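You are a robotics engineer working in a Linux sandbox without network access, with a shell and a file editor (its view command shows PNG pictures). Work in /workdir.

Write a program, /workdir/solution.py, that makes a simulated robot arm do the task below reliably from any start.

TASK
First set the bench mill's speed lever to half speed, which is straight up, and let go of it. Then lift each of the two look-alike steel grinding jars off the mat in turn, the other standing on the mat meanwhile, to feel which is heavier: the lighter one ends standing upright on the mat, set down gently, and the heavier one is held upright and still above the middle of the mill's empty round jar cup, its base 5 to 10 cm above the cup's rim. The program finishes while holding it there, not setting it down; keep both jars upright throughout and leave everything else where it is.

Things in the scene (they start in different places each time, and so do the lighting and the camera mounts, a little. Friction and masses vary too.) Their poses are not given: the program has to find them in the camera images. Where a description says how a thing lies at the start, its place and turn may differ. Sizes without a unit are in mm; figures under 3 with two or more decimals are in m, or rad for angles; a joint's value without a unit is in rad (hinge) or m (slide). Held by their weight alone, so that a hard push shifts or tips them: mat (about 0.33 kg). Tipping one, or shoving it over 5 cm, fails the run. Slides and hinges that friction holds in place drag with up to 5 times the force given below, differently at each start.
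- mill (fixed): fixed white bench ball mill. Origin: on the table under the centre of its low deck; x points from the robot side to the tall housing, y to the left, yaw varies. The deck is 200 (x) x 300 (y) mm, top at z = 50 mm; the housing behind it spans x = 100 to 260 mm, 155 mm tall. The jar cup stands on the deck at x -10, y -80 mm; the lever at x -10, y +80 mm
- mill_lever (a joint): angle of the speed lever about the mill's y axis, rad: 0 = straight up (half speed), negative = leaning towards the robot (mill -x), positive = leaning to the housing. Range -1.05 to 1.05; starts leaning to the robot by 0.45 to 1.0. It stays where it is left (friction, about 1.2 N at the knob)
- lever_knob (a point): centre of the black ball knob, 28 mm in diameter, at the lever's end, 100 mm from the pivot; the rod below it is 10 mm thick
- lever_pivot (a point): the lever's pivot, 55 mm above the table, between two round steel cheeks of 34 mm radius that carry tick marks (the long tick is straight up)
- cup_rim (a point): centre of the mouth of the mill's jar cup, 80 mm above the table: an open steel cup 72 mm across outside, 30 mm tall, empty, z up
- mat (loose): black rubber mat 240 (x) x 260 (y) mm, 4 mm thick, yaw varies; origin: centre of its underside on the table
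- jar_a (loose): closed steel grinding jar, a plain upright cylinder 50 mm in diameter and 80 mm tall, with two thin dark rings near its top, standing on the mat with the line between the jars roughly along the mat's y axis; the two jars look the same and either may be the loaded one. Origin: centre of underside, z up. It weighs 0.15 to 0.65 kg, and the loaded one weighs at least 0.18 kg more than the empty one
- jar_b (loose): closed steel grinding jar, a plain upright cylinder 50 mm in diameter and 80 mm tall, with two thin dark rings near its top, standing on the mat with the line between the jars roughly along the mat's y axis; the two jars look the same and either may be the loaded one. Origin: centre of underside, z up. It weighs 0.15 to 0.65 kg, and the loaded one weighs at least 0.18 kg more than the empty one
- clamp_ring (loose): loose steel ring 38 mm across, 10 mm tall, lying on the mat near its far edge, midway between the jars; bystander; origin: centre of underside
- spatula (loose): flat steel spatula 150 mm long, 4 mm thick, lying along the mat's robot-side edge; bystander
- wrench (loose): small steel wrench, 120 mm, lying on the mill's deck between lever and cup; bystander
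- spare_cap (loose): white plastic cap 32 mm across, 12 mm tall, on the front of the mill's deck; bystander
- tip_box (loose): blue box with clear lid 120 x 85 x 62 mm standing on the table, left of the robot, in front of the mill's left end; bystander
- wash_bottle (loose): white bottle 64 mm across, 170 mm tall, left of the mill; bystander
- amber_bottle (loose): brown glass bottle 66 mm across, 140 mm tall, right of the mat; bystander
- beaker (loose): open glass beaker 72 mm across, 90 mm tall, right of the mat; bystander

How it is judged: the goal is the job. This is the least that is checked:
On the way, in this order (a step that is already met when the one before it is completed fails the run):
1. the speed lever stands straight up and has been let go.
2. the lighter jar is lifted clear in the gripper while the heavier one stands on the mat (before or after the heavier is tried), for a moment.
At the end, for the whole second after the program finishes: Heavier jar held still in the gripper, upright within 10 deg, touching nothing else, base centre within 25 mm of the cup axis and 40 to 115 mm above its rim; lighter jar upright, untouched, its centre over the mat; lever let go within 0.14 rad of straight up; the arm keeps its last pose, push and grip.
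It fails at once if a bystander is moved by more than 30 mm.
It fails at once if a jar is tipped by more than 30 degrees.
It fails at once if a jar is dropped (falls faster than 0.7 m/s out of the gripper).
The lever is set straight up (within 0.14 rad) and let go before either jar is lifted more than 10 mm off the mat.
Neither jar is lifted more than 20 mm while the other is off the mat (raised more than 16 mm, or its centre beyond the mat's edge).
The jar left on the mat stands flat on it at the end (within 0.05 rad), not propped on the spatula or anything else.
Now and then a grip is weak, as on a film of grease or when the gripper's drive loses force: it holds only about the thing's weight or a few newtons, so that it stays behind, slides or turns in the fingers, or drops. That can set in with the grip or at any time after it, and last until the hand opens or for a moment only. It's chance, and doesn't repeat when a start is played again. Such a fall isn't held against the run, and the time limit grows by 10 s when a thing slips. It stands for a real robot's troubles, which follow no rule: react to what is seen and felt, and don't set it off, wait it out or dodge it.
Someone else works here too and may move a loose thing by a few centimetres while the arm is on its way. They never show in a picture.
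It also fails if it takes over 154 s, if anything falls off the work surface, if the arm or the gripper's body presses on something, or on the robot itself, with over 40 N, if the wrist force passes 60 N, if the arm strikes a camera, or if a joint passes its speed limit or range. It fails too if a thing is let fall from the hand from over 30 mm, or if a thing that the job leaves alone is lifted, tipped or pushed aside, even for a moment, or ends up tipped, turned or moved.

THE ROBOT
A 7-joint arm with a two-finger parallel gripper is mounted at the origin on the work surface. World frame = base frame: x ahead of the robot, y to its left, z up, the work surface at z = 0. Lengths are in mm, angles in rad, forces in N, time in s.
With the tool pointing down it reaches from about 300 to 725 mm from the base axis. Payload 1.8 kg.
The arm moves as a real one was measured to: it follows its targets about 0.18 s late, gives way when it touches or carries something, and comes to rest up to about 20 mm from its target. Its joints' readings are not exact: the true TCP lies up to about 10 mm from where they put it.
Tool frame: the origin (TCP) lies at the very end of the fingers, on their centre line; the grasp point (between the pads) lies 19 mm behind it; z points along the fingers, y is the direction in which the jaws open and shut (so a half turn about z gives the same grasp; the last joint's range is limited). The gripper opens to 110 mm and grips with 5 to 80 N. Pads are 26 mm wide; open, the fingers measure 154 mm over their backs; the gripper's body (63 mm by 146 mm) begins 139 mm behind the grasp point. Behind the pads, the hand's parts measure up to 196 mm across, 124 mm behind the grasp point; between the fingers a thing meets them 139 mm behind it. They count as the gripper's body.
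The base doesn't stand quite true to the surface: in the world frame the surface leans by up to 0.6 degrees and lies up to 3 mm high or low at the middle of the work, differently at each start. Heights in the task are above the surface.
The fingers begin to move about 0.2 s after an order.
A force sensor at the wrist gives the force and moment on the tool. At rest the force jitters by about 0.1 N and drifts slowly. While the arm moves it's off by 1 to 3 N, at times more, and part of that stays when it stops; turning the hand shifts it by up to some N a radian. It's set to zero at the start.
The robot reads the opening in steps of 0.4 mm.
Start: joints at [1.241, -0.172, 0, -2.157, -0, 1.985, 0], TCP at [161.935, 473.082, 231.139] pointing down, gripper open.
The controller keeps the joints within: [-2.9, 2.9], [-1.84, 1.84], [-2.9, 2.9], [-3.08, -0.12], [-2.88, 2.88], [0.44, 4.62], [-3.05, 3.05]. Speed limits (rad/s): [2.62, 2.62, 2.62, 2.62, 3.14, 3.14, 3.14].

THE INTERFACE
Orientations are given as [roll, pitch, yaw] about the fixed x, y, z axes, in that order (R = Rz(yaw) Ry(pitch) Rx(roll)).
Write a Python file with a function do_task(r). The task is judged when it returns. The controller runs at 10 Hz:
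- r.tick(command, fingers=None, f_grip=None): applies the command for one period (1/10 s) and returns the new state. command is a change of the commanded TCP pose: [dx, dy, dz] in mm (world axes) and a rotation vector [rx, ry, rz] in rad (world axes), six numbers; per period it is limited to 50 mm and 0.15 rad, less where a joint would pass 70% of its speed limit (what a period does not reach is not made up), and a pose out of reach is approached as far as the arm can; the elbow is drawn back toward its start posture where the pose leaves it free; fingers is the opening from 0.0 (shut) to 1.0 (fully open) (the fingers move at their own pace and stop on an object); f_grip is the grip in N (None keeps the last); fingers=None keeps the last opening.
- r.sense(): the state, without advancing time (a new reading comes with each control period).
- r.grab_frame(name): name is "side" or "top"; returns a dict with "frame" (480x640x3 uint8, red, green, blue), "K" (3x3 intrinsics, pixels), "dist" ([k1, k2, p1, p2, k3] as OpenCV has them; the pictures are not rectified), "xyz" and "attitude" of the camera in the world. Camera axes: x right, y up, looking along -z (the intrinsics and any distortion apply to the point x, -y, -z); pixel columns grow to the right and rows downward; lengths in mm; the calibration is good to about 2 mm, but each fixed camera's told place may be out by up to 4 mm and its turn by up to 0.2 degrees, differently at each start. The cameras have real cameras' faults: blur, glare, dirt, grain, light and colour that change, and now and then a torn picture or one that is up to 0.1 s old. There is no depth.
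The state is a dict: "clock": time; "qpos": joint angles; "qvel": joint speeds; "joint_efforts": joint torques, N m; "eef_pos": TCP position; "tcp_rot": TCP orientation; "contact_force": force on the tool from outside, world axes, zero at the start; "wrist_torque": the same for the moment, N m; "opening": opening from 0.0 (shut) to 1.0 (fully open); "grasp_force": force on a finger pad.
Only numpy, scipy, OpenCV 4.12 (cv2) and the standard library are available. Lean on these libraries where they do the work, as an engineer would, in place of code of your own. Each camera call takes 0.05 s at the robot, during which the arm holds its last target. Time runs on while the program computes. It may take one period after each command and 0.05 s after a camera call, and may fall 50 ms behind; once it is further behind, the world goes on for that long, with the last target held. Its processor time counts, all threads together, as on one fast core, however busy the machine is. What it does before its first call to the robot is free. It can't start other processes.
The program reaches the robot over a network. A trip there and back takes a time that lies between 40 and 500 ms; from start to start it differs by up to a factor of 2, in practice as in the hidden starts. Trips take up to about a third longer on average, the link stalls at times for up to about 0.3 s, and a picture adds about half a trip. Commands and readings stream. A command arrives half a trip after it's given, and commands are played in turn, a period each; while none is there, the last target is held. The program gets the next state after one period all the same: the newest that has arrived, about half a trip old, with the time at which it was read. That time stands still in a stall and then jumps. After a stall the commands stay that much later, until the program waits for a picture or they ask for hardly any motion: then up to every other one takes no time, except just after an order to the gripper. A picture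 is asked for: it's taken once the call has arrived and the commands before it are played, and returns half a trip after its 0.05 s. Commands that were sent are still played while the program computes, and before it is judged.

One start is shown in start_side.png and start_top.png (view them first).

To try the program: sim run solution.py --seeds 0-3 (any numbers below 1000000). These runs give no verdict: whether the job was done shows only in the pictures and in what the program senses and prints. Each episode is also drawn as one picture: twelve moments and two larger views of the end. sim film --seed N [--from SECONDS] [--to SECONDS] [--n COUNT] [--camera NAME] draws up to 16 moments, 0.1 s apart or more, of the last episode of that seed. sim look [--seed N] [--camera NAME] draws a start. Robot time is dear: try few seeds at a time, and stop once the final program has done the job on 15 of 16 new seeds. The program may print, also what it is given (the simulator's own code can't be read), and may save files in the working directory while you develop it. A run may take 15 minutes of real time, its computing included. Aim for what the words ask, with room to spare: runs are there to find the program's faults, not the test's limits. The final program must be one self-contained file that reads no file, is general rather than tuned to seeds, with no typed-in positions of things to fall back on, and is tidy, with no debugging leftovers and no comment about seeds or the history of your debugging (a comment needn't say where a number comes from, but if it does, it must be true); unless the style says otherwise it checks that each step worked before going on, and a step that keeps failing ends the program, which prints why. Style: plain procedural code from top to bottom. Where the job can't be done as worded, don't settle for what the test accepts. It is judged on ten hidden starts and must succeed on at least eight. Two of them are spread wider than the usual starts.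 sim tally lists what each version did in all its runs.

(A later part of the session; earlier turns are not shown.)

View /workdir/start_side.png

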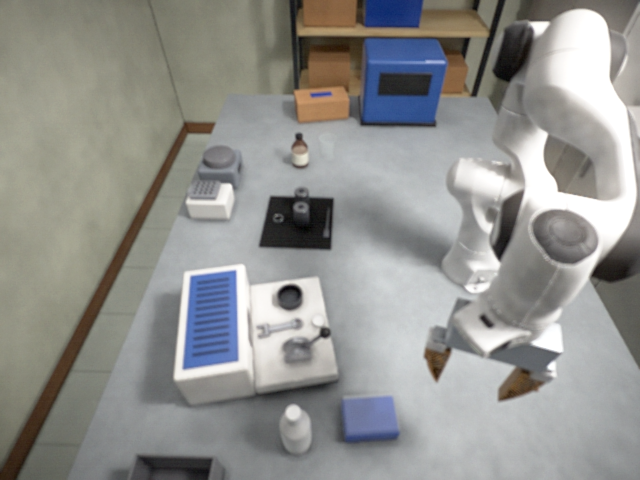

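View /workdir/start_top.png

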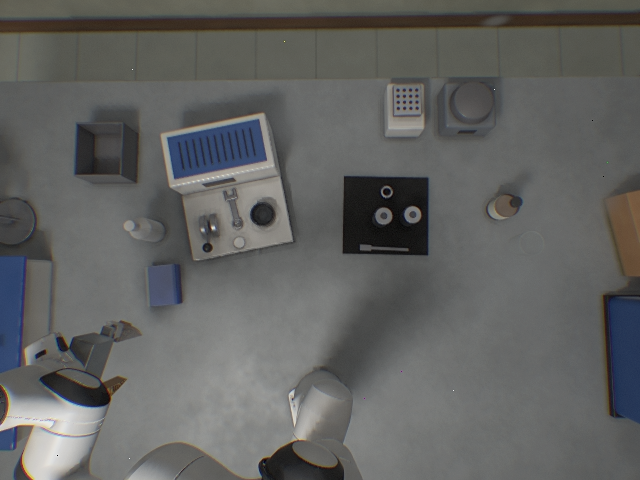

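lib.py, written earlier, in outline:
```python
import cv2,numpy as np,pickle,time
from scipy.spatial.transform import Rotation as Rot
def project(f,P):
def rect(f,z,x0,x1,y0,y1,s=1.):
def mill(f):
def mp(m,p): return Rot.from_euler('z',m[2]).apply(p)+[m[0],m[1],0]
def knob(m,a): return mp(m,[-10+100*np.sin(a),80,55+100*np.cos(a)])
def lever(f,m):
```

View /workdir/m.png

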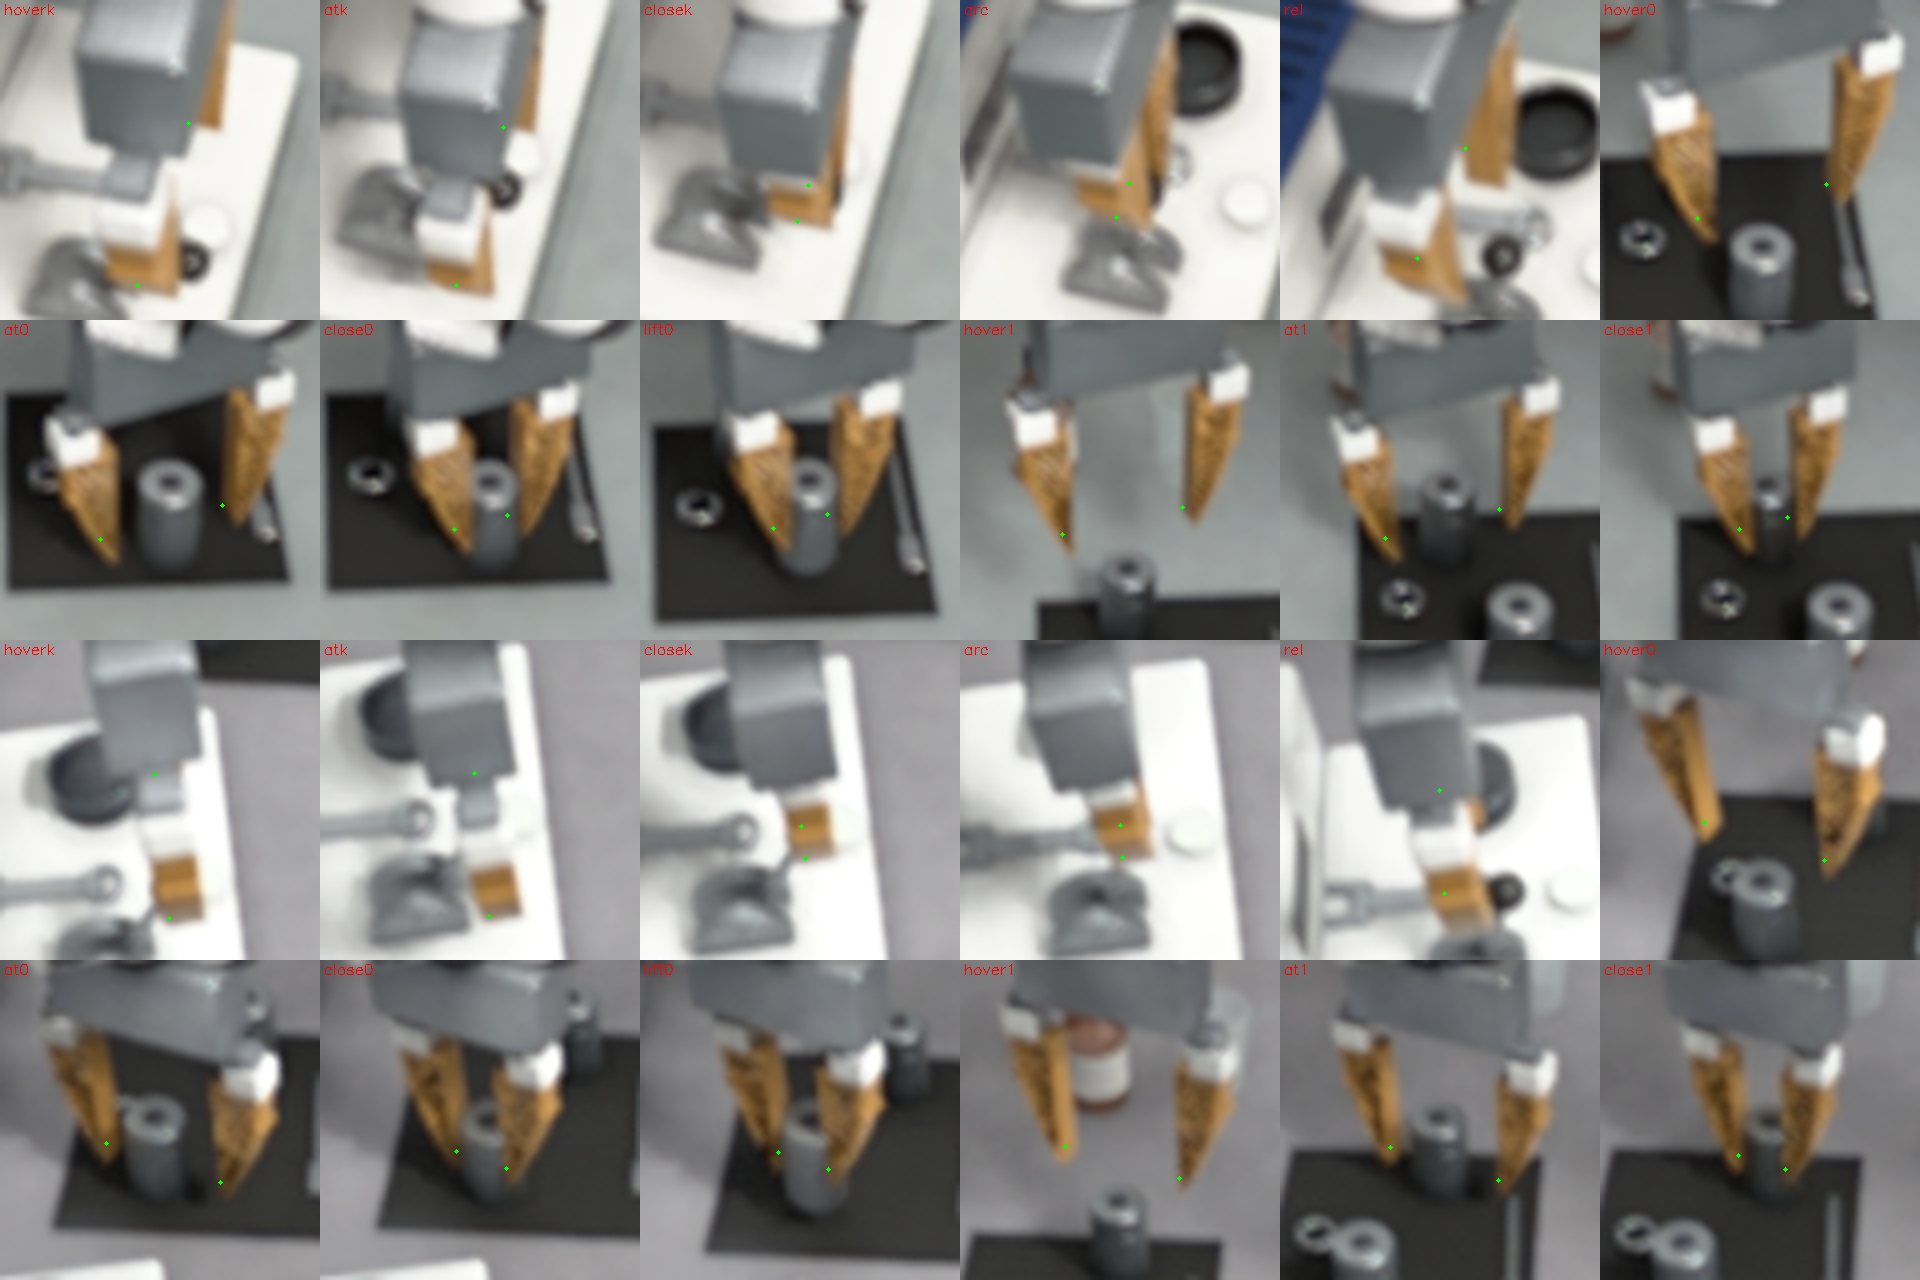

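```bash
cd /workdir; cat > a2.py <<'E'
from lib import *
import glob,itertools
np.set_printoptions(precision=3,suppress=True,linewidth=200)
o=[]
for fn in sorted(glob.glob('d/e1*')):
    L,F,m,ms,J=pickle.load(open(fn,'rb'));row=[]
    for tag,n,f,s in F:
        if tag=='' or n!='top':continue
        R=Rot.from_euler('xyz',s['tcp_rot']).as_matrix();c=project(f,s['eef_pos']).round().astype(int)
        im=cv2.resize(f['frame'][c[1]-75:c[1]+75,c[0]-75:c[0]+75],None,fx=4,fy=4,interpolation=cv2.INTER_CUBIC)
        for sg in(-1,1):
            p=(project(f,s['eef_pos']+sg*R[:,1]*55*s['opening'])-c+[75,75]+.5)*4-.5;cv2.circle(im,tuple(p.round().astype(int)),2,(0,255,0),-1)
        row.append(im)
    o+=[np.hstack(row)]
    for t,g in itertools.groupby(L,lambda s:s['tag']):
        g=list(g)[-6:];print(t,g[-1]['cmd'],g[-1]['eef_pos'],np.mean([s['contact_force'] for s in g],0),np.mean([s['wrist_torque'] for s in g],0),round(g[-1]['opening']*110,1))
    print(np.abs([s['contact_force'] for s in L if s['tag'][:2] in('ho','at')]).max(0))
cv2.imwrite('m.png',np.vstack(o)[...,::-1])
E
python3 a2.py
```

View /workdir/m.png

```text
hoverk [484.627 294.512 203.651] [485.229 290.876 199.628] [ 0.69  -0.711 -0.06 ] [ 0.03  -0.062 -0.007] 110.0
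atk [482.576 293.285 125.17 ] [483.614 290.042 116.565] [ 0.613 -0.889 -0.006] [ 0.043 -0.084 -0.012] 110.0
closek [482.576 293.285 125.17 ] [482.483 287.324 116.263] [ 1.313 -1.672 -2.513] [-0.256 -0.335  0.081] 24.5
arc [548.695 280.061 151.323] [535.889 275.765 144.846] [-3.703 -1.116 -0.005] [-0.094  1.391 -0.008] 24.5
rel [548.695 280.061 221.323] [554.164 281.322 218.255] [ 0.708 -0.818  0.03 ] [ 0.026 -0.06  -0.003] 77.1
hover0 [ 439.874 -152.892  136.547] [ 427.163 -150.897  133.8  ] [-0.627 -0.044  0.001] [-0.099 -0.05  -0.005] 110.0
at0 [ 441.586 -153.69    38.795] [ 430.8   -152.572   37.424] [-0.586  0.024  0.212] [-0.091 -0.046 -0.001] 110.0
close0 [ 441.586 -153.69    38.795] [ 431.39  -152.435   37.113] [-1.33   0.236  0.815] [0.038 0.162 0.005] 47.7
lift0 [ 441.586 -153.69    83.795] [ 439.913 -155.56    71.214] [-0.69   0.227 -1.872] [-0.067 -0.022  0.004] 47.7
down0 [ 441.586 -153.69    38.795] [ 433.421 -153.422   37.308] [-2.298  0.73   3.089] [ 0.144  0.511 -0.   ] 47.7
lift0 [ 441.586 -153.69    83.795] [ 439.854 -155.611   71.208] [-0.61  -0.079 -1.991] [-0.07  -0.023  0.001] 47.7
down0 [ 441.586 -153.69    38.795] [ 433.417 -153.455   37.313] [-2.583  0.7    4.303] [0.132 0.681 0.004] 47.7
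open0 [ 441.586 -153.69    38.795] [ 434.744 -153.885   37.52 ] [-0.576  0.076  0.205] [-0.091 -0.071  0.004] 110.0
up0 [ 441.586 -153.69   143.795] [ 441.535 -156.255   74.532] [-0.591 -0.151 -0.111] [-0.074 -0.004  0.005] 110.0
hover1 [ 502.66  -302.688  141.434] [ 500.809 -304.325  135.645] [-0.701 -0.042  0.058] [-0.08   0.014 -0.005] 110.0
at1 [ 510.172 -307.981   40.769] [ 500.971 -304.5     38.17 ] [-0.521  0.252 -0.052] [-0.115 -0.046  0.001] 110.0
close1 [ 510.172 -307.981   40.769] [ 500.214 -304.855   37.888] [-1.958  0.585  1.785] [0.112 0.344 0.009] 47.3
lift1 [ 510.172 -307.981   85.769] [ 507.159 -307.974   64.567] [-0.578 -0.063 -5.655] [-0.087 -0.049 -0.004] 47.3
down1 [ 510.172 -307.981   40.769] [ 500.448 -304.205   38.447] [-2.351  1.139  1.167] [0.227 0.451 0.001] 47.3
lift1 [ 510.172 -307.981   85.769] [ 507.159 -307.942   64.624] [-0.706 -0.076 -5.511] [-0.092 -0.037  0.003] 47.3
down1 [ 510.172 -307.981   40.769] [ 500.475 -304.173   38.444] [-2.474  1.164  1.28 ] [0.231 0.46  0.001] 47.3
open1 [ 510.172 -307.981   40.769] [ 503.974 -306.418   39.063] [-0.656  0.161  0.185] [-0.121 -0.043  0.003] 110.0
up1 [ 510.172 -307.981  145.769] [ 510.802 -310.282   75.699] [-0.703  0.104  0.142] [-0.087  0.013 -0.004] 110.0
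[1.774 1.421 2.177]
hoverk [571.674 231.411 206.143] [574.442 234.787 198.412] [-0.551 -0.13  -0.065] [-0.029 -0.008  0.002] 110.0
atk [574.178 232.145 139.777] [575.777 235.191 131.284] [-0.47  -0.194  0.036] [-0.002 -0.052 -0.009] 110.0
closek [574.178 232.145 139.777] [577.961 226.009 130.977] [-1.201 -2.941 -1.236] [-1.017  0.123  0.045] 24.5
arc [620.498 240.473 151.544] [600.463 229.619 141.062] [-6.442 -3.474 -0.929] [-1.076  1.921  0.052] 24.5
rel [620.498 240.473 221.544] [625.612 242.355 218.289] [-0.524 -0.17  -0.015] [ 0.02  -0.042 -0.004] 77.1
hover0 [ 593.533 -125.02   137.145] [ 582.886 -123.387  134.283] [ 0.033 -0.017  0.052] [-0.058 -0.046  0.004] 110.0
at0 [ 592.539 -126.001   40.701] [ 584.645 -123.914   37.221] [-0.124  0.097  0.14 ] [-0.066 -0.049 -0.001] 110.0
close0 [ 592.539 -126.001   40.701] [ 589.534 -125.281   38.501] [-0.948 -0.156  1.501] [-0.035  0.404  0.002] 47.7
lift0 [ 592.539 -126.001   85.701] [ 592.098 -124.812   66.227] [-0.028 -0.045 -5.037] [-0.065 -0.043  0.002] 47.7
down0 [ 592.539 -126.001   40.701] [ 584.616 -123.572   38.672] [-1.679  0.397  0.528] [ 0.027  0.42  -0.006] 48.0
lift0 [ 592.539 -126.001   85.701] [ 592.121 -124.724   66.102] [-0.043 -0.221 -5.167] [-0.066 -0.039  0.001] 47.7
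down0 [ 592.539 -126.001   40.701] [ 584.63  -123.533   38.672] [-1.518  0.278  0.74 ] [ 0.037  0.414 -0.002] 48.0
open0 [ 592.539 -126.001   40.701] [ 587.918 -124.226   39.202] [ 0.006 -0.203  0.117] [-0.072 -0.053  0.005] 110.0
up0 [ 592.539 -126.001  145.701] [ 595.78  -125.468   76.163] [ 0.035 -0.122  0.158] [-0.06   0.014 -0.003] 110.0
hover1 [ 513.235 -273.507  141.524] [ 515.96  -275.866  134.403] [ 0.011 -0.089  0.22 ] [-0.079 -0.03  -0.002] 110.0
at1 [ 524.47  -280.479   40.903] [ 517.154 -276.433   37.782] [ 0.018 -0.153  0.059] [-0.087 -0.032  0.001] 110.0
close1 [ 524.47  -280.479   40.903] [ 518.856 -276.924   38.154] [-0.114  0.154  0.593] [-0.016  0.102  0.003] 47.7
lift1 [ 524.47  -280.479   85.903] [ 525.74  -280.191   72.005] [ 0.144 -0.099 -2.013] [-0.06   0.01  -0.007] 47.7
down1 [ 524.47  -280.479   40.903] [ 518.972 -276.969   38.325] [-1.064  0.624  1.993] [ 0.105  0.341 -0.012] 47.7
lift1 [ 524.47  -280.479   85.903] [ 525.759 -280.095   72.006] [ 0.026 -0.052 -2.026] [-0.064  0.009 -0.005] 47.7
down1 [ 524.47  -280.479   40.903] [ 518.983 -276.949   38.335] [-0.935  0.386  1.419] [ 0.068  0.255 -0.005] 47.7
open1 [ 524.47  -280.479   40.903] [ 520.248 -277.643   38.554] [-0.062 -0.035  0.29 ] [-0.094 -0.043 -0.003] 110.0
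up1 [ 524.47  -280.479  145.903] [ 527.252 -280.873   76.193] [-0.019  0.001  0.297] [-0.061  0.023  0.003] 110.0
[2.288 1.573 1.863]
```

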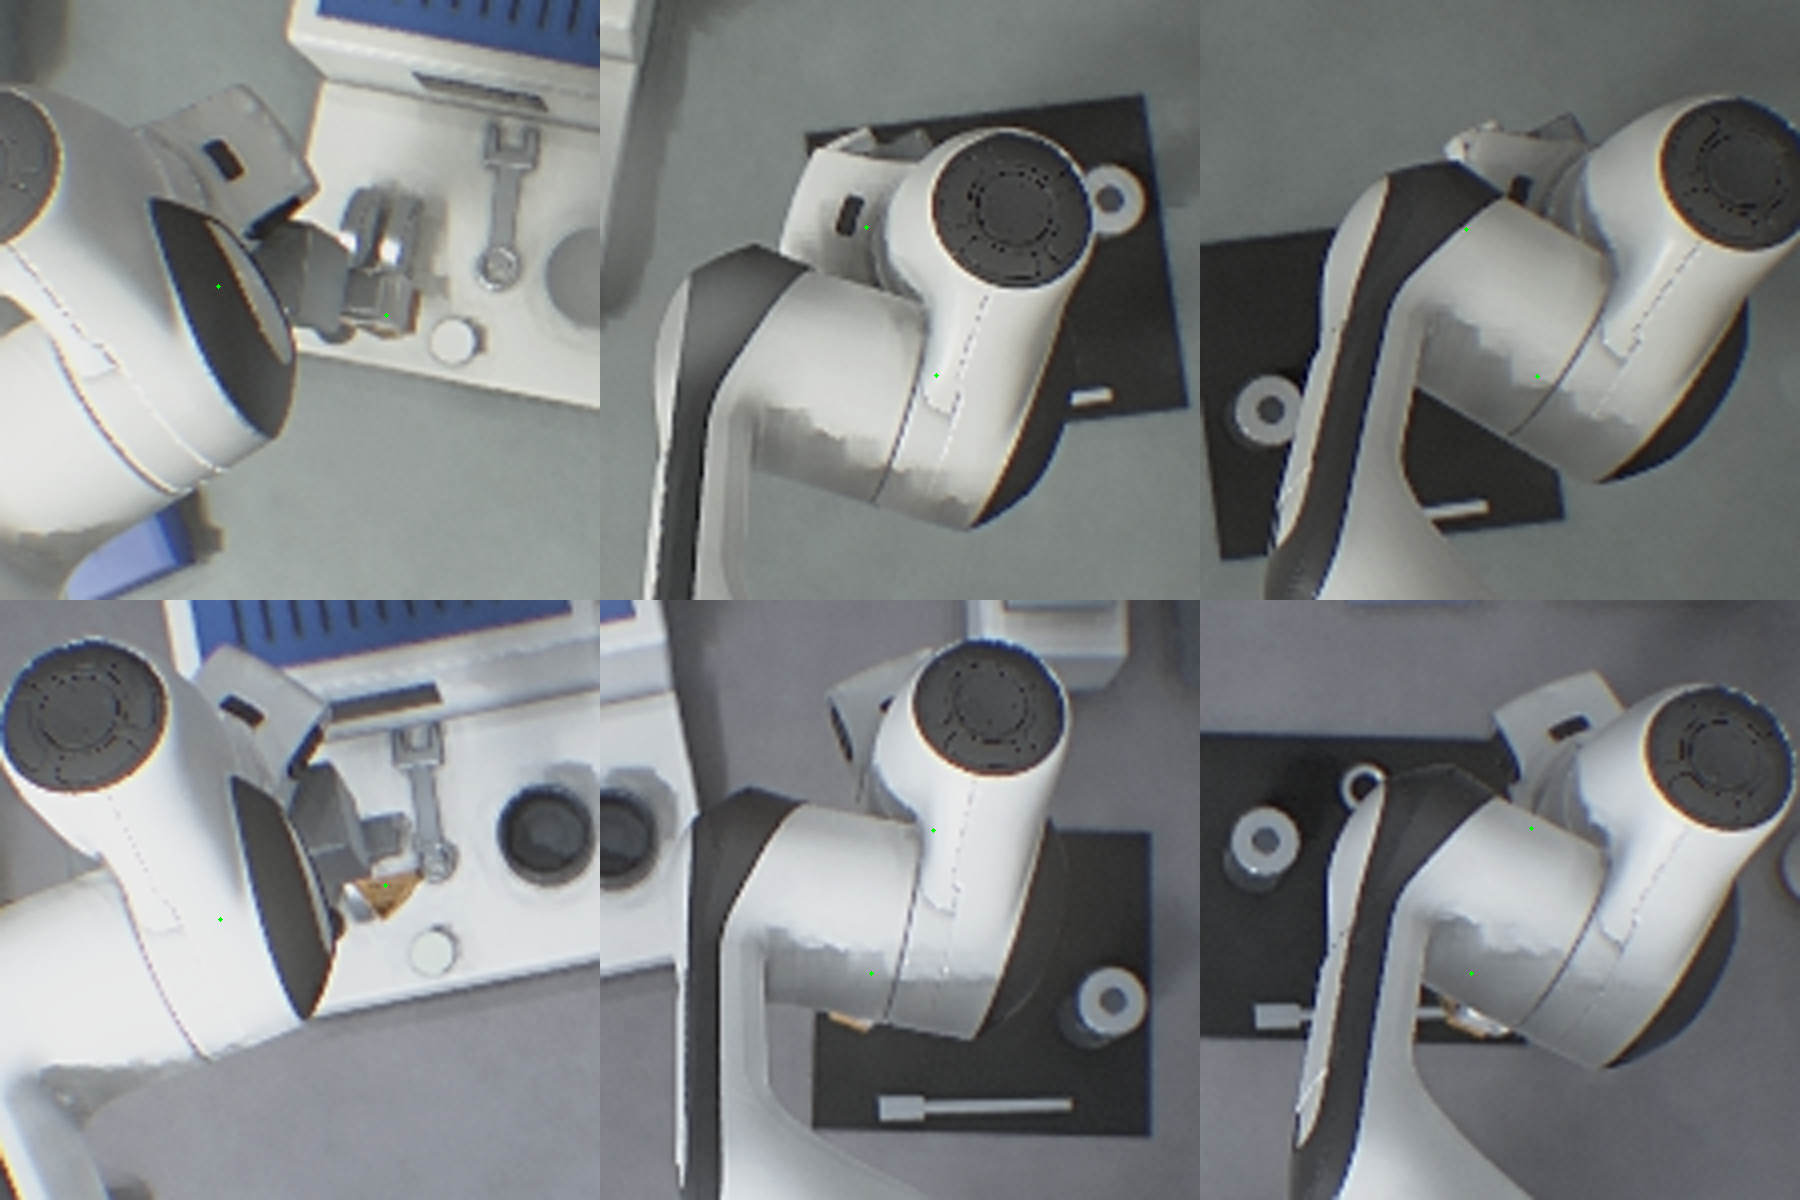

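```bash
cd /workdir; cat > a3.py <<'E'
from lib import *
import glob
from scipy.optimize import minimize
np.set_printoptions(precision=2,suppress=True,linewidth=200)
D=[]
for fn in sorted(glob.glob('d/e1*')):
    L,F,m,ms,J=pickle.load(open(fn,'rb'))
    D+=[(t,f,s) for t,n,f,s in F if n=='side' and t[-1:] in('0','1')]
def fit(f,s,p,draw=False):
    w,t0,L1,T1,L2,T2,w2=p
    R=Rot.from_euler('xyz',s['tcp_rot']).as_matrix();c=project(f,s['eef_pos']).round().astype(int)
    im=cv2.resize(f['frame'][c[1]-50:c[1]+30,c[0]-40:c[0]+40],None,fx=4,fy=4,interpolation=cv2.INTER_CUBIC);g=im.astype('f4')
    o=np.clip((g[...,0]-g[...,2])/(g.sum(2)+30),0,.2);T=np.zeros((320,320),'f4');H=[]
    for sg in(-1,1):
        P=np.array([[a*ww,sg*(55*s['opening']+t),-z] for a in(-1,1) for ww,t,z in[(w,0,0),(w,t0,0),(w2,T1,L1),(w2,T2,L2),(w2,0,L2)]])@R.T+s['eef_pos']
        h=cv2.convexHull((((project(f,P)-c+[40,50]+.5)*4-.5)*16).astype('i4'));cv2.fillConvexPoly(T,h,1,shift=4);H.append(h)
    r=cv2.matchTemplate(o,cv2.GaussianBlur(T,(0,0),4)[32:-32,32:-32],cv2.TM_CCOEFF_NORMED);_,v,_,l=cv2.minMaxLoc(r);d=np.array(l)-32
    if draw:
        im=im.copy();cv2.polylines(im,[h+d.astype('i4')*16 for h in H],True,(0,255,0),1,shift=4);return im,v,d/4
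    return v
x=minimize(lambda p:-np.mean([fit(f,s,p) for t,f,s in D]),[13,3,85,32,110,25,13],method='Powell',options=dict(xtol=.05,maxfev=500)).x;print(x)
o=[]
for t,f,s in D:
    im,v,d=fit(f,s,x,1);o.append(im);print(t,round(v,2),d)
cv2.imwrite('m.png',np.vstack([np.hstack(o[i:i+4]) for i in range(0,16,4)])[...,::-1])
E
python3 a3.py
```

View /workdir/m.png

```text
[ 13.63   6.53  80.77  41.31 106.55  37.5    9.67]
hover0 0.91 [2.   3.75]
at0 0.86 [1.75 3.75]
close0 0.88 [2.75 4.  ]
lift0 0.9 [2.5  4.25]
hover1 0.95 [1.75 2.25]
at1 0.92 [1.75 3.5 ]
close1 0.92 [2.   3.75]
lift1 0.92 [2. 3.]
hover0 0.95 [1.75 2.5 ]
at0 0.94 [2.  2.5]
close0 0.92 [1.75 2.5 ]
lift0 0.92 [1.75 2.25]
hover1 0.9 [1.25 1.25]
at1 0.97 [1.25 2.25]
close1 0.96 [1.25 2.25]
lift1 0.96 [1.   1.25]
```

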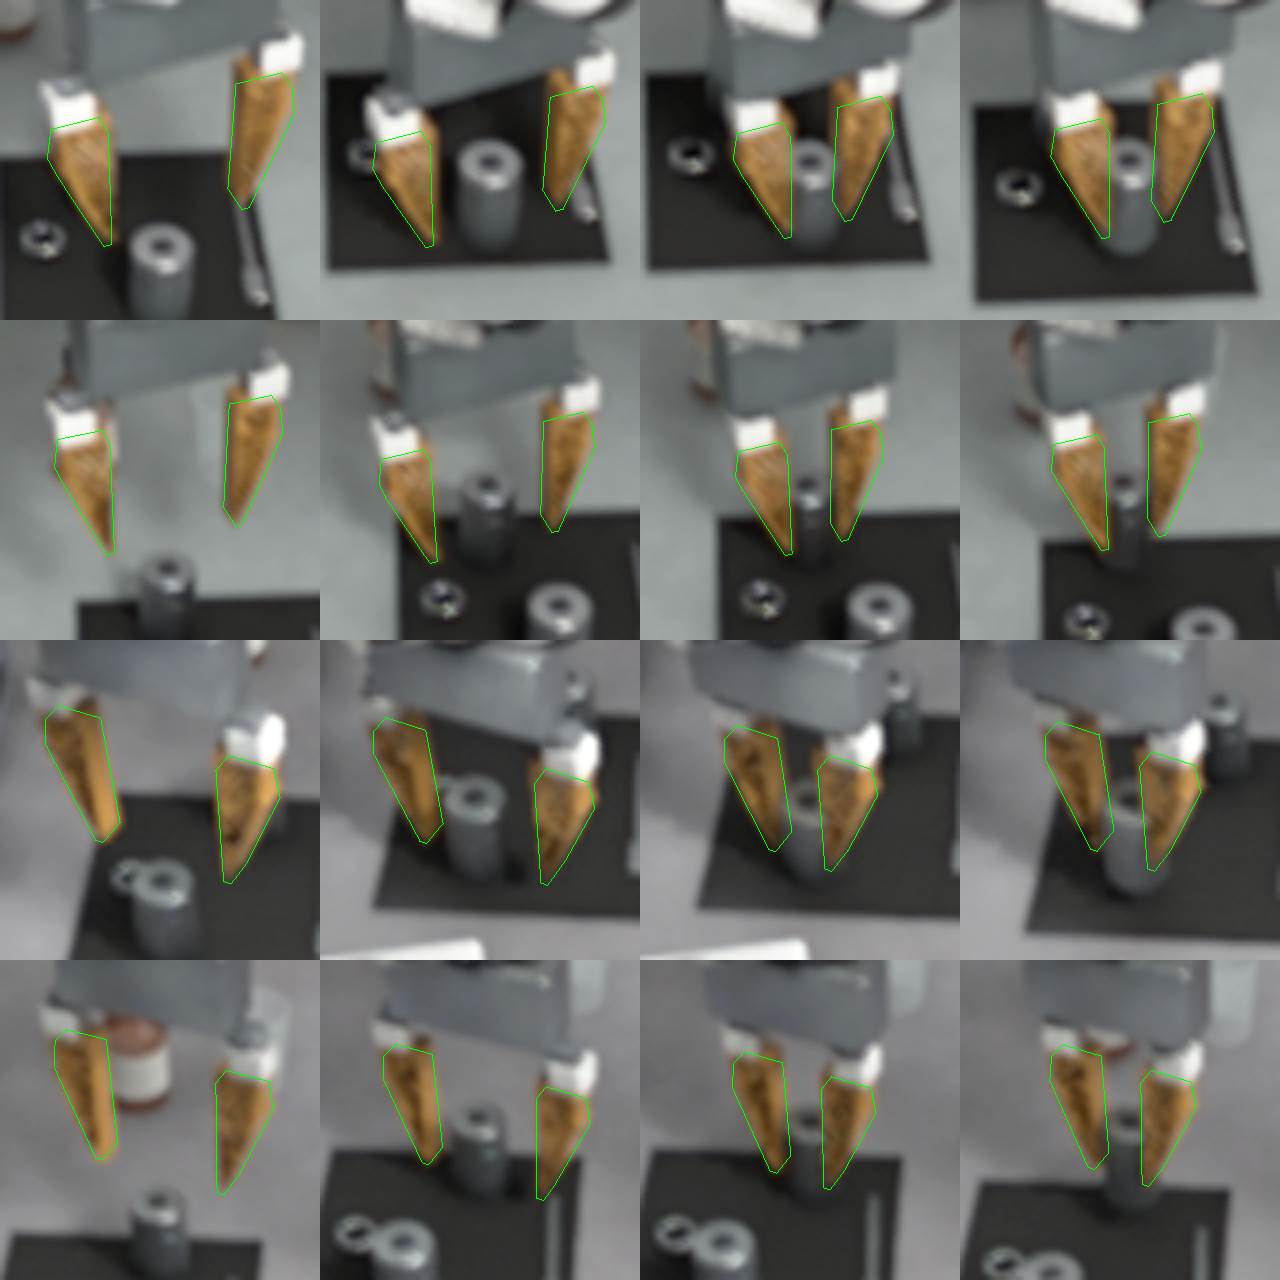

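```bash
cd /workdir; cat > solution.py <<'E'
"""Set the mill's lever upright, weigh both jars, hold the heavier over the cup.

Lengths are in mm, angles in rad, forces in N. The top camera finds things while
the arm is parked; the side camera, which the arm does not block, lines the
fingers up and watches the jars while the arm works.
"""
import cv2
import numpy as np
from scipy.spatial.transform import Rotation

cv2.setNumThreads(1)

# Mill, in its own frame. The panel is the blue plate on top of the housing.
PANEL_X, PANEL_Z, PANEL_SIZE = 180.0, 156.0, (120.0, 260.0)
PIVOT = np.array([-10.0, 80.0, 55.0])
CUP_RIM = np.array([-10.0, -80.0, 80.0])
LEVER_LENGTH, KNOB_RADIUS = 100.0, 14.0

# Jars.
MAT_TOP, JAR_HEIGHT, JAR_RADIUS, LID_SPOT_RADIUS = 4.0, 80.0, 25.0, 9.0
LID_Z = MAT_TOP + JAR_HEIGHT

# Hand. A finger is a wedge of (half width, thickness, distance from its tip).
STROKE = 110.0
FINGER = [(13, 0, 0), (13, 6, 0), (10, 41, 81), (10, 37, 106), (10, 0, 106)]

# Motion.
PARK = np.array([270.0, 330.0, 240.0])  # hides the work from neither camera
TRAVEL_Z, HOVER_Z, GRASP_Z = 225.0, 140.0, 34.0
KNOB_DEPTH = 19.0
KNOB_GRIP, JAR_GRIP = 25.0, 50.0
TEST_LIFT, HOLD_HEIGHT = 36.0, 77.0
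BUMP_FORCE = 7.0

# Checks.
TRIES = 4
LEVER_TOLERANCE = 0.06
MIN_WEIGHT, MIN_WEIGHT_GAP = 0.8, 0.9
MAX_SLIP = 10.0
MIN_LID_MATCH = 0.5

UP = np.array([0.0, 0.0, 1.0])
CELL = 2.0  # cell size of rectified views


class Failure(Exception):
    """A step that keeps failing."""


# ---------------------------------------------------------------- vision

def project(shot, points):
    """Pixel positions of world points."""
    points = np.asarray(points, float)
    rot = Rotation.from_euler("xyz", shot["attitude"]).as_matrix()
    local = (points.reshape(-1, 3) - shot["xyz"]) @ rot * [1, -1, -1]
    if np.any(shot["dist"]):
        pixels = cv2.projectPoints(local, np.zeros(3), np.zeros(3), shot["K"], shot["dist"])[0]
    else:
        pixels = (local / local[:, 2:] @ shot["K"].T)[:, :2]
    return pixels.reshape(points.shape[:-1] + (2,))


def grid(half_x, half_y):
    """Cell coordinates round an origin: x grows with the row, y with the column."""
    nx, ny = int(half_x / CELL), int(half_y / CELL)
    return CELL * np.mgrid[-nx:nx + 1, -ny:ny + 1]


def sample(shot, points):
    """The picture's colours at a 2D array of world points."""
    pixels = project(shot, points).astype(np.float32)
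    return cv2.remap(shot["frame"], pixels, None, cv2.INTER_CUBIC,
                     borderMode=cv2.BORDER_REPLICATE).astype(np.float32)


def rectify(shot, centre, half_x, half_y):
    """The level plane through centre as seen from above, and its cells' positions."""
    x, y = grid(half_x, half_y)
    points = np.dstack([x, y, 0 * x]) + centre
    return sample(shot, points), points


def blur(image, cells):
    return cv2.GaussianBlur(image.astype(np.float32), (0, 0), cells)


def match(image, template):
    """Normalised correlation, indexed by the cell under the template's centre."""
    score = cv2.matchTemplate(image, template, cv2.TM_CCOEFF_NORMED)
    rows, cols = template.shape[0] // 2, template.shape[1] // 2
    return np.pad(score, ((rows, rows), (cols, cols)), constant_values=-1)


def peak(score):
    return np.unravel_index(np.argmax(score), score.shape)


def across_view(shot, point):
    """Level unit vector at right angles to the line of sight."""
    axis = np.cross(UP, point - shot["xyz"])
    return axis / np.linalg.norm(axis)


def mill_point(mill, local):
    """World position of a point given in the frame of the mill (x, y, yaw)."""
    return Rotation.from_euler("z", mill[2]).apply(local) + [mill[0], mill[1], 0.0]


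def knob_point(mill, angle):
    return mill_point(mill, PIVOT + LEVER_LENGTH * np.array([np.sin(angle), 0, np.cos(angle)]))


def find_mill(shot):
    """Mill pose (x, y, yaw) from its blue panel, or None."""
    view, points = rectify(shot, [700, 150, PANEL_Z], 350, 550)
    smooth = blur(view, 1.5)
    blueness = (smooth[..., 2] - smooth[..., 0]) / (smooth.sum(2) + 20)
    boxes = []
    for level in (0.06, 0.09, 0.12, 0.16, 0.2):
        contours, _ = cv2.findContours((blueness > level).astype(np.uint8),
                                       cv2.RETR_EXTERNAL, cv2.CHAIN_APPROX_SIMPLE)
        boxes += [cv2.minAreaRect(c) for c in contours if len(c) > 3]
    misfit = [np.abs(np.sort(size) * CELL - PANEL_SIZE).sum() for _, size, _ in boxes]
    if not boxes or min(misfit) > 50:
        return None
    (col, row), _, degrees = boxes[np.argmin(misfit)]

    # Refine on the edge between the panel and the white rim round it.
    x, y = grid(PANEL_SIZE[0] / 2 + 10, PANEL_SIZE[1] / 2 + 10)
    outside = np.maximum(np.abs(x) - PANEL_SIZE[0] / 2, np.abs(y) - PANEL_SIZE[1] / 2)
    template = blur(np.clip(outside / CELL + 0.5, 0, 1), 1.0)
    middle = np.array([x.shape[1] // 2, x.shape[0] // 2, 1.0])
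    warp = cv2.getRotationMatrix2D(tuple(middle[:2]), -((degrees + 45) % 90 - 45), 1.0)
    warp[:, 2] += [col, row] - middle[:2]
    try:
        quality, warp = cv2.findTransformECC(template, np.ascontiguousarray(view[..., 1]),
                                             warp.astype(np.float32), cv2.MOTION_EUCLIDEAN)
    except cv2.error:
        return None
    if quality < 0.7:
        return None
    yaw = np.arctan2(warp[0, 1], warp[0, 0])
    panel = points[0, 0, :2] + CELL * (warp @ middle)[::-1]
    return np.append(panel - PANEL_X * np.array([np.cos(yaw), np.sin(yaw)]), yaw)


def find_lever(shot, mill):
    """Lever angle at which the picture best shows a dark ball, and that ball's contrast."""
    angles = np.arange(-1.1, 0.7, 0.01)
    turn = np.linspace(0, 2 * np.pi, 24, endpoint=False)
    rot = Rotation.from_euler("xyz", shot["attitude"]).as_matrix()
    circle = np.outer(np.cos(turn), rot[:, 0]) + np.outer(np.sin(turn), rot[:, 1])
    knobs = np.array([knob_point(mill, a) for a in angles])[:, None]
    inner, outer = (np.log(sample(shot, knobs + k * KNOB_RADIUS * circle)[..., 1] + 10)
                    for k in (0.6, 1.4))
    contrast = np.sort(outer - inner, axis=1)[:, :18].mean(axis=1)
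    return angles[np.argmax(contrast)], contrast.max()


def find_jars(shot):
    """Both lid centres from the top camera, nearest the mill first, or None."""
    view, points = rectify(shot, [520, -200, LID_Z], 330, 450)
    grey = np.ascontiguousarray(view[..., 1])
    x, y = grid(150, 160)
    mat = points[peak(match(grey, 1 - blur((np.abs(x) < 112) & (np.abs(y) < 122), 5)))]
    radius = np.hypot(*grid(32, 32))
    score = match(grey, blur((radius < JAR_RADIUS) - 0.6 * (radius < LID_SPOT_RADIUS), 1))
    score[np.linalg.norm(points - mat, axis=2) > 190] = -1
    lids = []
    for _ in range(2):
        if score.max() < 0.72:
            return None
        lids.append(points[peak(score)])
        score[np.linalg.norm(points - lids[-1], axis=2) < 45] = -1
    return sorted(lids, key=lambda lid: -lid[1])


def find_lid(shot, near, reach):
    """Where the side camera shows a lid, taken to be as high as near, and how well."""
    view, points = rectify(shot, near, reach + 60, reach + 60)
    grey = blur(view[..., 1], 0.7)
    x, y = grid(56, 56)
    radius = np.hypot(x, y)
    sight = shot["xyz"] - near
    wall = np.zeros(x.shape, bool)
    for depth in np.linspace(0, 25, 6):
        shift = sight[:2] / sight[2] * depth
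        wall |= np.hypot(x - shift[0], y - shift[1]) < JAR_RADIUS - 5
    lid = blur((radius < JAR_RADIUS) - 0.7 * (radius < LID_SPOT_RADIUS), 1.7)
    scores = []
    for mask in (radius < 18, (radius < JAR_RADIUS - 4) | wall):
        score = cv2.matchTemplate(grey, lid, cv2.TM_CCOEFF_NORMED, mask=mask.astype(np.float32))
        scores.append(np.pad(np.nan_to_num(score, posinf=0, neginf=0), x.shape[0] // 2))
    score = np.mean(scores, axis=0)
    score[np.linalg.norm(points - near, axis=2) > reach] = -1
    return points[peak(score)], score.max()


def find_hand(shot, state):
    """Where the picture shows the TCP, from the orange fingers, or None."""
    tcp = state["eef_pos"]
    hand = Rotation.from_euler("xyz", state["tcp_rot"])
    sight = (tcp - shot["xyz"]) / np.linalg.norm(tcp - shot["xyz"])
    right = across_view(shot, tcp)
    axes = np.array([np.cross(sight, right), right])
    points = tcp + np.dstack(grid(140, 140)) @ axes
    view = sample(shot, points)
    orange = np.clip((view[..., 0] - view[..., 2]) / (view.sum(2) + 30), 0, 0.2)
    template = np.zeros(grid(114, 114)[0].shape, np.float32)
    for side in (-1, 1):
        corners = [[edge * width, side * (STROKE / 2 * state["opening"] + thickness), -back]
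                   for edge in (-1, 1) for width, thickness, back in FINGER]
        rays = tcp + hand.apply(corners) - shot["xyz"]
        flat = rays @ axes.T * ((tcp - shot["xyz"]) @ sight / (rays @ sight))[:, None]
        cells = flat[:, ::-1] / CELL + template.shape[0] // 2
        cv2.fillConvexPoly(template, cv2.convexHull(np.rint(16 * cells).astype(np.int32)), 1, shift=4)
    score = match(orange, blur(template, 1.5))
    return points[peak(score)] if score.max() > 0.6 else None


# ---------------------------------------------------------------- motion

def wait(r, ticks, **gripper):
    return [r.tick(np.zeros(6), **gripper) for _ in range(ticks)]


def settle(r):
    """Wait until the commands under way are played and the arm is still."""
    states = wait(r, 8)
    for _ in range(20):
        old, new = states[-3], states[-1]
        if new["clock"] - old["clock"] > 0.15 and np.linalg.norm(new["eef_pos"] - old["eef_pos"]) < 0.5:
            break
        states += wait(r, 1)
    return states[-1]


def read_force(r, ticks=5):
    return np.mean([s["contact_force"] for s in wait(r, ticks)], axis=0)


def wrap(angle):
    return (angle + np.pi) % (2 * np.pi) - np.pi


def glide(r, shift, speed, turn=0.0, stop=None):
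    """Shift and turn the target smoothly. False if stop(state) cut that short."""
    ticks = int(np.ceil(max(2, 15 * np.linalg.norm(shift) / speed, 12 * abs(turn))))
    phase = np.linspace(0, 1, ticks + 1)
    for share in np.diff(3 * phase ** 2 - 2 * phase ** 3):
        state = r.tick(share * np.array([*shift, 0, 0, turn]))
        if stop and stop(state):
            return False
    return True


def go_to(r, target, speed, yaw=None, tolerance=12.0, guard=False):
    """Bring the measured TCP to target. With guard, False if it ran into something."""
    state = r.sense()
    free = state["contact_force"]

    def bumped(now):
        return guard and np.linalg.norm(now["contact_force"] - free) > BUMP_FORCE

    for attempt in range(4):
        error = target - state["eef_pos"]
        turn = 0.0 if yaw is None or attempt else wrap(yaw - state["tcp_rot"][2])
        if np.linalg.norm(error) < tolerance and abs(turn) < 0.05:
            break
        if not glide(r, error, speed, turn, bumped):
            return False
        state = settle(r)
        if bumped(state):
            return False
    return True


def rise(r, height):
    """Go straight up until the TCP is at least about this high."""
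    climb = height - r.sense()["eef_pos"][2]
    if climb > 15:
        glide(r, (climb + 8) * UP, 200)
        settle(r)


def open_hand(r, width=STROKE):
    wait(r, 5, fingers=width / STROKE)
    for _ in range(25):
        if wait(r, 1)[0]["opening"] * STROKE > width - 4:
            return
    raise Failure("the gripper does not open")


def close_hand(r, size, force):
    """Close slowly on a thing of this size. True if it is between the pads."""
    for width in np.arange(size + 22, size - 10, -5.0):
        wait(r, 1, fingers=width / STROKE, f_grip=force)
    wait(r, 1, fingers=0.0)
    return size - 7 < settle(r)["opening"] * STROKE < size + 4


def park(r):
    rise(r, TRAVEL_Z)
    go_to(r, PARK, 450, np.pi / 2, tolerance=40)


def see_hand(r):
    """A side picture of the resting hand, and how far that shows it from its reading."""
    for _ in range(TRIES):
        shot = r.grab_frame("side")
        state = r.sense()
        seen = find_hand(shot, state)
        if seen is not None:
            return shot, seen - state["eef_pos"]
    raise Failure("the fingers cannot be seen")


def line_up(shot, hand_offset, in_side_view, rough):
    """Correct rough across the line of sight so that fingers and thing coincide."""
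    axis = across_view(shot, rough)
    return rough + axis * ((in_side_view - hand_offset - rough) @ axis)


def facing_yaw(shot, point):
    """Hand yaw at which the side camera looks between the fingers."""
    sight = shot["xyz"] - point
    return np.arctan2(sight[1], sight[0])


# ---------------------------------------------------------------- lever

def survey_mill(r):
    """Mill pose in the top and the side camera, lever angle and the side picture."""
    for _ in range(TRIES + 2):
        top, side = r.grab_frame("top"), r.grab_frame("side")
        mill, mill_side = find_mill(top), find_mill(side)
        if mill is None or mill_side is None:
            continue
        if np.linalg.norm((mill - mill_side)[:2]) > 25 or abs(mill[2] - mill_side[2]) > 0.05:
            continue
        angles, contrasts = np.array([find_lever(top, mill), find_lever(side, mill_side)]).T
        if np.ptp(angles) < 0.15:
            return mill, mill_side, angles.mean(), side
        if contrasts.max() > 0.4:
            return mill, mill_side, angles[np.argmax(contrasts)], side
    raise Failure("the mill and its lever cannot be made out")


def move_lever(r, mill, mill_side, angle, side):
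    """Grip the knob, swing it upright and let go.

    Returns how far the gripping hand's reading lay from the top camera's knob along
    the jaws, or None if the knob was missed.
    """
    knob = knob_point(mill, angle)
    go_to(r, np.array([*knob[:2], TRAVEL_Z]), 350, facing_yaw(side, knob), tolerance=25)
    shot, hand_offset = see_hand(r)
    aim = line_up(shot, hand_offset, knob_point(mill_side, angle), knob) - KNOB_DEPTH * UP
    wait(r, 1, fingers=80 / STROKE)
    go_to(r, np.array([*aim[:2], TRAVEL_Z - 15]), 200, mill[2])

    bias = None
    if go_to(r, aim, 130, tolerance=3.5, guard=True) and close_hand(r, 2 * KNOB_RADIUS, KNOB_GRIP):
        start = r.sense()["eef_pos"]
        forward, left = Rotation.from_euler("z", mill[2]).as_matrix().T[:2]
        bias = left * ((start - knob) @ left)
        for _ in range(4):
            lean = (knob + r.sense()["eef_pos"] - start - knob_point(mill, 0)) @ forward
            now = np.arcsin(np.clip(lean / LEVER_LENGTH, -0.95, 0.95))
            if abs(now) < 0.02:
                break
            arc = [knob_point(mill, a) for a in np.linspace(now, 0, 3 + int(abs(now) / 0.05))]
            for step in np.diff(arc, axis=0):
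                r.tick([*step, 0, 0, 0])
            if settle(r)["opening"] * STROKE < KNOB_RADIUS:
                break
        open_hand(r, 80)
    settle(r)
    park(r)
    open_hand(r)
    return bias


def set_lever(r):
    """Set the lever upright. Returns both mill poses and the arm's sideways bias."""
    bias = np.zeros(3)
    for attempt in range(TRIES + 1):
        mill, mill_side, angle, side = survey_mill(r)
        print(f"lever at {angle:.2f} rad")
        if abs(angle) < LEVER_TOLERANCE + 0.01 * attempt:
            return mill, mill_side, bias
        if attempt < TRIES:
            felt = move_lever(r, mill, mill_side, angle, side)
            bias = bias if felt is None else felt
    raise Failure("the lever does not end up upright")


# ---------------------------------------------------------------- jars

def survey_jars(r, jars):
    """From the parked pose, note where both cameras show each jar's lid."""
    for _ in range(TRIES):
        lids = find_jars(r.grab_frame("top"))
        if lids is None:
            continue
        side = r.grab_frame("side")
        seen = [find_lid(side, lid, 22) for lid in lids]
        if min(quality for _, quality in seen) < MIN_LID_MATCH:
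            continue
        for jar, lid, (in_side_view, _) in zip(jars, lids, seen):
            jar.update(top=lid, side=in_side_view, yaw=facing_yaw(side, lid))
        return
    raise Failure("two upright jars cannot be seen on the mat")


def grasp_yaw(jar, other):
    """The yaw nearest to facing the camera that keeps the fingers clear of the other jar."""
    gap = (other["top"] - jar["top"])[:2]
    yaws = jar["yaw"] + np.array(sorted(np.arange(-1.0, 1.01, 0.1), key=abs))
    room = np.abs(gap @ [np.cos(yaws), np.sin(yaws)])
    return yaws[np.argmax(np.minimum(room, 72))]


def look_at_jar(r, jar):
    """Side picture and hand offset, or None if the jar is no longer where it was."""
    for _ in range(2):
        shot, hand_offset = see_hand(r)
        lid, quality = find_lid(shot, jar["side"], 14)
        if quality > MIN_LID_MATCH and np.linalg.norm(lid - jar["side"]) < 9:
            return shot, hand_offset, lid
    return None


def lid_drop(r, grip):
    """How far the held jar's lid shows below its place in the hand, or None if unseen."""
    for _ in range(2):
        shot, hand_offset = see_hand(r)
        expected = r.sense()["eef_pos"] + grip["lid_in_hand"]
        sight = shot["xyz"] - expected
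        slope = sight[:2] / sight[2]
        lid, quality = find_lid(shot, expected + [*(12 * slope), 0], 34)
        if quality > MIN_LID_MATCH:
            return (lid - expected)[:2] @ slope / (slope @ slope)
    return None


def grasp(r, jar, other, bias):
    """Go down round a jar and close on it. Returns notes on the grip, or None."""
    rough = jar["top"] + bias
    if r.sense()["eef_pos"][2] > HOVER_Z + 40:
        glide(r, [*(rough - r.sense()["eef_pos"])[:2], 0], 450)
        settle(r)
    go_to(r, np.array([*rough[:2], HOVER_Z]), 250, grasp_yaw(jar, other))
    for depth in ("above", "round"):
        seen = look_at_jar(r, jar)
        if seen is None:
            print(f"the jar is not where it was (hand {depth} it)")
            return None
        if depth == "above":
            aim = np.array([*line_up(*seen, rough)[:2], GRASP_Z])
            go_to(r, np.array([*aim[:2], HOVER_Z]), 100)
            if not go_to(r, aim, 110, tolerance=3.5, guard=True):
                print("the fingers met something on the way down")
                return None
    tare = read_force(r, 4)[2]
    if not close_hand(r, 2 * JAR_RADIUS, JAR_GRIP):
        print("the fingers missed the jar")
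        return None
    tcp = r.sense()["eef_pos"]
    return {"tare": tare, "tcp": tcp, "lid_in_hand": seen[2] - tcp}


def lift(r, grip):
    """Lift the gripped jar clear. Returns its weight, or None if it did not come along."""
    glide(r, (TEST_LIFT + 14) * UP, 70)
    short = grip["tcp"][2] + TEST_LIFT - settle(r)["eef_pos"][2]
    if short > 5:
        glide(r, short * UP, 70)
        settle(r)
    weight = grip["tare"] - read_force(r, 6)[2]
    drop = lid_drop(r, grip)
    if weight < MIN_WEIGHT or drop is None or drop > MAX_SLIP:
        print(f"the jar slipped (weight {weight:.1f} N, drop {drop})")
        return None
    return weight


def set_down(r, grip):
    """Lower the jar slowly until the mat carries it, let go and draw the hand up."""
    def carried(state):
        return state["contact_force"][2] > grip["tare"] + 0.5

    state = r.sense()
    for _ in range(6):
        error = grip["tcp"] - state["eef_pos"]
        if carried(state) or error[2] > 4:
            break
        if error[2] > -1.5 and state["contact_force"][2] > grip["tare"] - MIN_WEIGHT:
            break
        error[2] = min(error[2], -4)
        glide(r, error, 40, stop=carried)
        state = settle(r)
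    open_hand(r)
    rise(r, HOVER_Z)


def pick_up(r, jars, index, bias):
    """Lift one jar clear of the mat. Returns the grip, with the jar's weight noted."""
    for _ in range(TRIES):
        grip = grasp(r, jars[index], jars[1 - index], bias)
        if grip is None:
            open_hand(r)
            settle(r)
        else:
            grip["weight"] = lift(r, grip)
            if grip["weight"] is not None:
                print(f"jar {index} weighs {grip['weight']:.2f} N")
                return grip
            set_down(r, grip)
        park(r)
        survey_jars(r, jars)
    raise Failure("a jar cannot be picked up")


def pick_up_heavier(r, jars, bias):
    """Weigh the jars in turn and end with the heavier in the hand. Returns its index and grip."""
    for _ in range(2):
        first = pick_up(r, jars, 1, bias)
        set_down(r, first)
        second = pick_up(r, jars, 0, bias)
        gap = second["weight"] - first["weight"]
        if gap > MIN_WEIGHT_GAP:
            return 0, second
        set_down(r, second)
        if gap < -MIN_WEIGHT_GAP:
            return 1, pick_up(r, jars, 1, bias)
    raise Failure("the jars' weights cannot be told apart")


def hold_over_cup(r, jar, grip, mill):
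    """Carry the jar over the cup. True if it is then seen and felt to hang there."""
    base = np.array([*jar["top"][:2], MAT_TOP])
    target = grip["tcp"] + mill_point(mill, CUP_RIM + HOLD_HEIGHT * UP) - base
    rise(r, target[2])
    go_to(r, target, 220, tolerance=4)
    drop = lid_drop(r, grip)
    weight = grip["tare"] - read_force(r)[2]
    print(f"over the cup: weight {weight:.2f} N, drop {drop}")
    return drop is not None and drop < MAX_SLIP + 5 and weight > grip["weight"] / 2


def do_task(r):
    try:
        mill, mill_side, bias = set_lever(r)
        print(bias)
        jars = [{}, {}]
        survey_jars(r, jars)
        index, grip = pick_up_heavier(r, jars, 0.7 * bias)
        print(hold_over_cup(r, jars[index], grip, mill))
    except Failure as reason:
        print(f"giving up: {reason}")
E
cat > wrap.txt <<'E'

_do=do_task
def do_task(r):
    import pickle,time,sys,builtins
    L=[];F=[];P=[]
    def tags():
        f=sys._getframe(2);o=[]
        while f and f.f_code.co_name!='do_task': o.append(f.f_code.co_name);f=f.f_back
        return o[::-1]
    class W:
        def tick(s,c,**k):
            st=r.tick(c,**k);L.append(dict(st,c=np.array(c),k=k,tag=tags()));return st
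        def sense(s): return r.sense()
        def grab_frame(s,n):
            f=r.grab_frame(n);F.append((tags(),n,f,r.sense()));return f
    G=globals()
    def pr(*a): builtins.print('%.1f'%r.sense()['clock'],*a)
    G['print']=pr
    def spy(n):
        g=G[n]
        def h(*a,**k):
            v=g(*a,**k);P.append((n,len(F)-1,[x for x in a if not(isinstance(x,dict) and 'frame' in x)],v));return v
        G[n]=h
    for n in('find_lid','find_lever','find_mill','find_jars','find_hand'):spy(n)
    try:_do(W())
    finally:
        for n in('top','side'):F.append((['end'],n,r.grab_frame(n),r.sense()))
        fn='d/r_%d.pkl'%int(time.time()*1000);pickle.dump((L,F,P),open(fn,'wb'));pr(fn)
E
cat > t1.py <<'E'
from solution import *
import pickle,glob,time
np.set_printoptions(precision=3,suppress=True,linewidth=200)
for fn in sorted(glob.glob('d/e1*')):
    L,F,m,ms,J=pickle.load(open(fn,'rb'))
    t0=time.process_time()
    for t,n,f,s in F:
        if t=='':
            mm=find_mill(f);print(n,mm,find_lever(f,mm))
            if n=='top':J=find_jars(f);print(J)
            else:print([find_lid(f,j,22) for j in J])
        elif n=='side' and t[-1] in '01' and t[0] in 'hac':
            print(t,find_lid(f,J[int(t[-1])],22),find_hand(f,s)-s['eef_pos'])
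    print(time.process_time()-t0)
E
python3 t1.py
```

```text
top [540.804 194.375  -0.198] (np.float64(-0.7599999999999998), np.float32(0.5641564))
[array([ 430., -152.,   84.]), array([ 500., -304.,   84.])]
side [533.956 197.005  -0.196] (np.float64(-0.7399999999999998), np.float32(0.78567547))
[(array([ 426., -150.,   84.]), np.float32(0.8123677)), (array([ 496., -304.,   84.]), np.float32(0.8372929))]
hover0 (array([ 426., -150.,   84.]), np.float32(0.79388165)) [ -7.964   9.316 -10.478]
at0 (array([ 426., -150.,   84.]), np.float32(0.80202883)) [-5.999  9.849 -9.95 ]
close0 (array([ 426., -152.,   84.]), np.float32(0.75835043)) [-10.006   9.842  -9.951]
hover1 (array([ 496., -304.,   84.]), np.float32(0.8385012)) [-6.302  4.425 -6.38 ]
at1 (array([ 496., -304.,   84.]), np.float32(0.84352505)) [ -6.576   8.64  -10.682]
close1 (array([ 498., -304.,   84.]), np.float32(0.7405131)) [ -8.566   8.512 -10.684]
0.9059649529999998
top [640.864 164.144   0.178] (np.float64(-0.5099999999999996), np.float32(0.7424832))
[array([ 584., -124.,   84.]), array([ 516., -276.,   84.])]
side [645.485 166.069   0.179] (np.float64(-0.49999999999999956), np.float32(0.7417542))
[(array([ 588., -128.,   84.]), np.float32(0.8555548)), (array([ 522., -284.,   84.]), np.float32(0.92464733))]
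hover0 (array([ 588., -128.,   84.]), np.float32(0.74336946)) [-4.996  5.939 -7.467]
at0 (array([ 588., -128.,   84.]), np.float32(0.7994739)) [-7.043  6.008 -7.092]
close0 (array([ 580., -124.,   84.]), np.float32(0.63852787)) [-4.867  4.899 -5.685]
hover1 (array([ 522., -284.,   84.]), np.float32(0.75924253)) [-4.258  3.358 -4.753]
at1 (array([ 522., -284.,   84.]), np.float32(0.7782756)) [-4.473  6.205 -7.582]
close1 (array([ 510., -280.,   84.]), np.float32(0.80467665)) [-4.384  4.894 -6.069]
0.841723102
```

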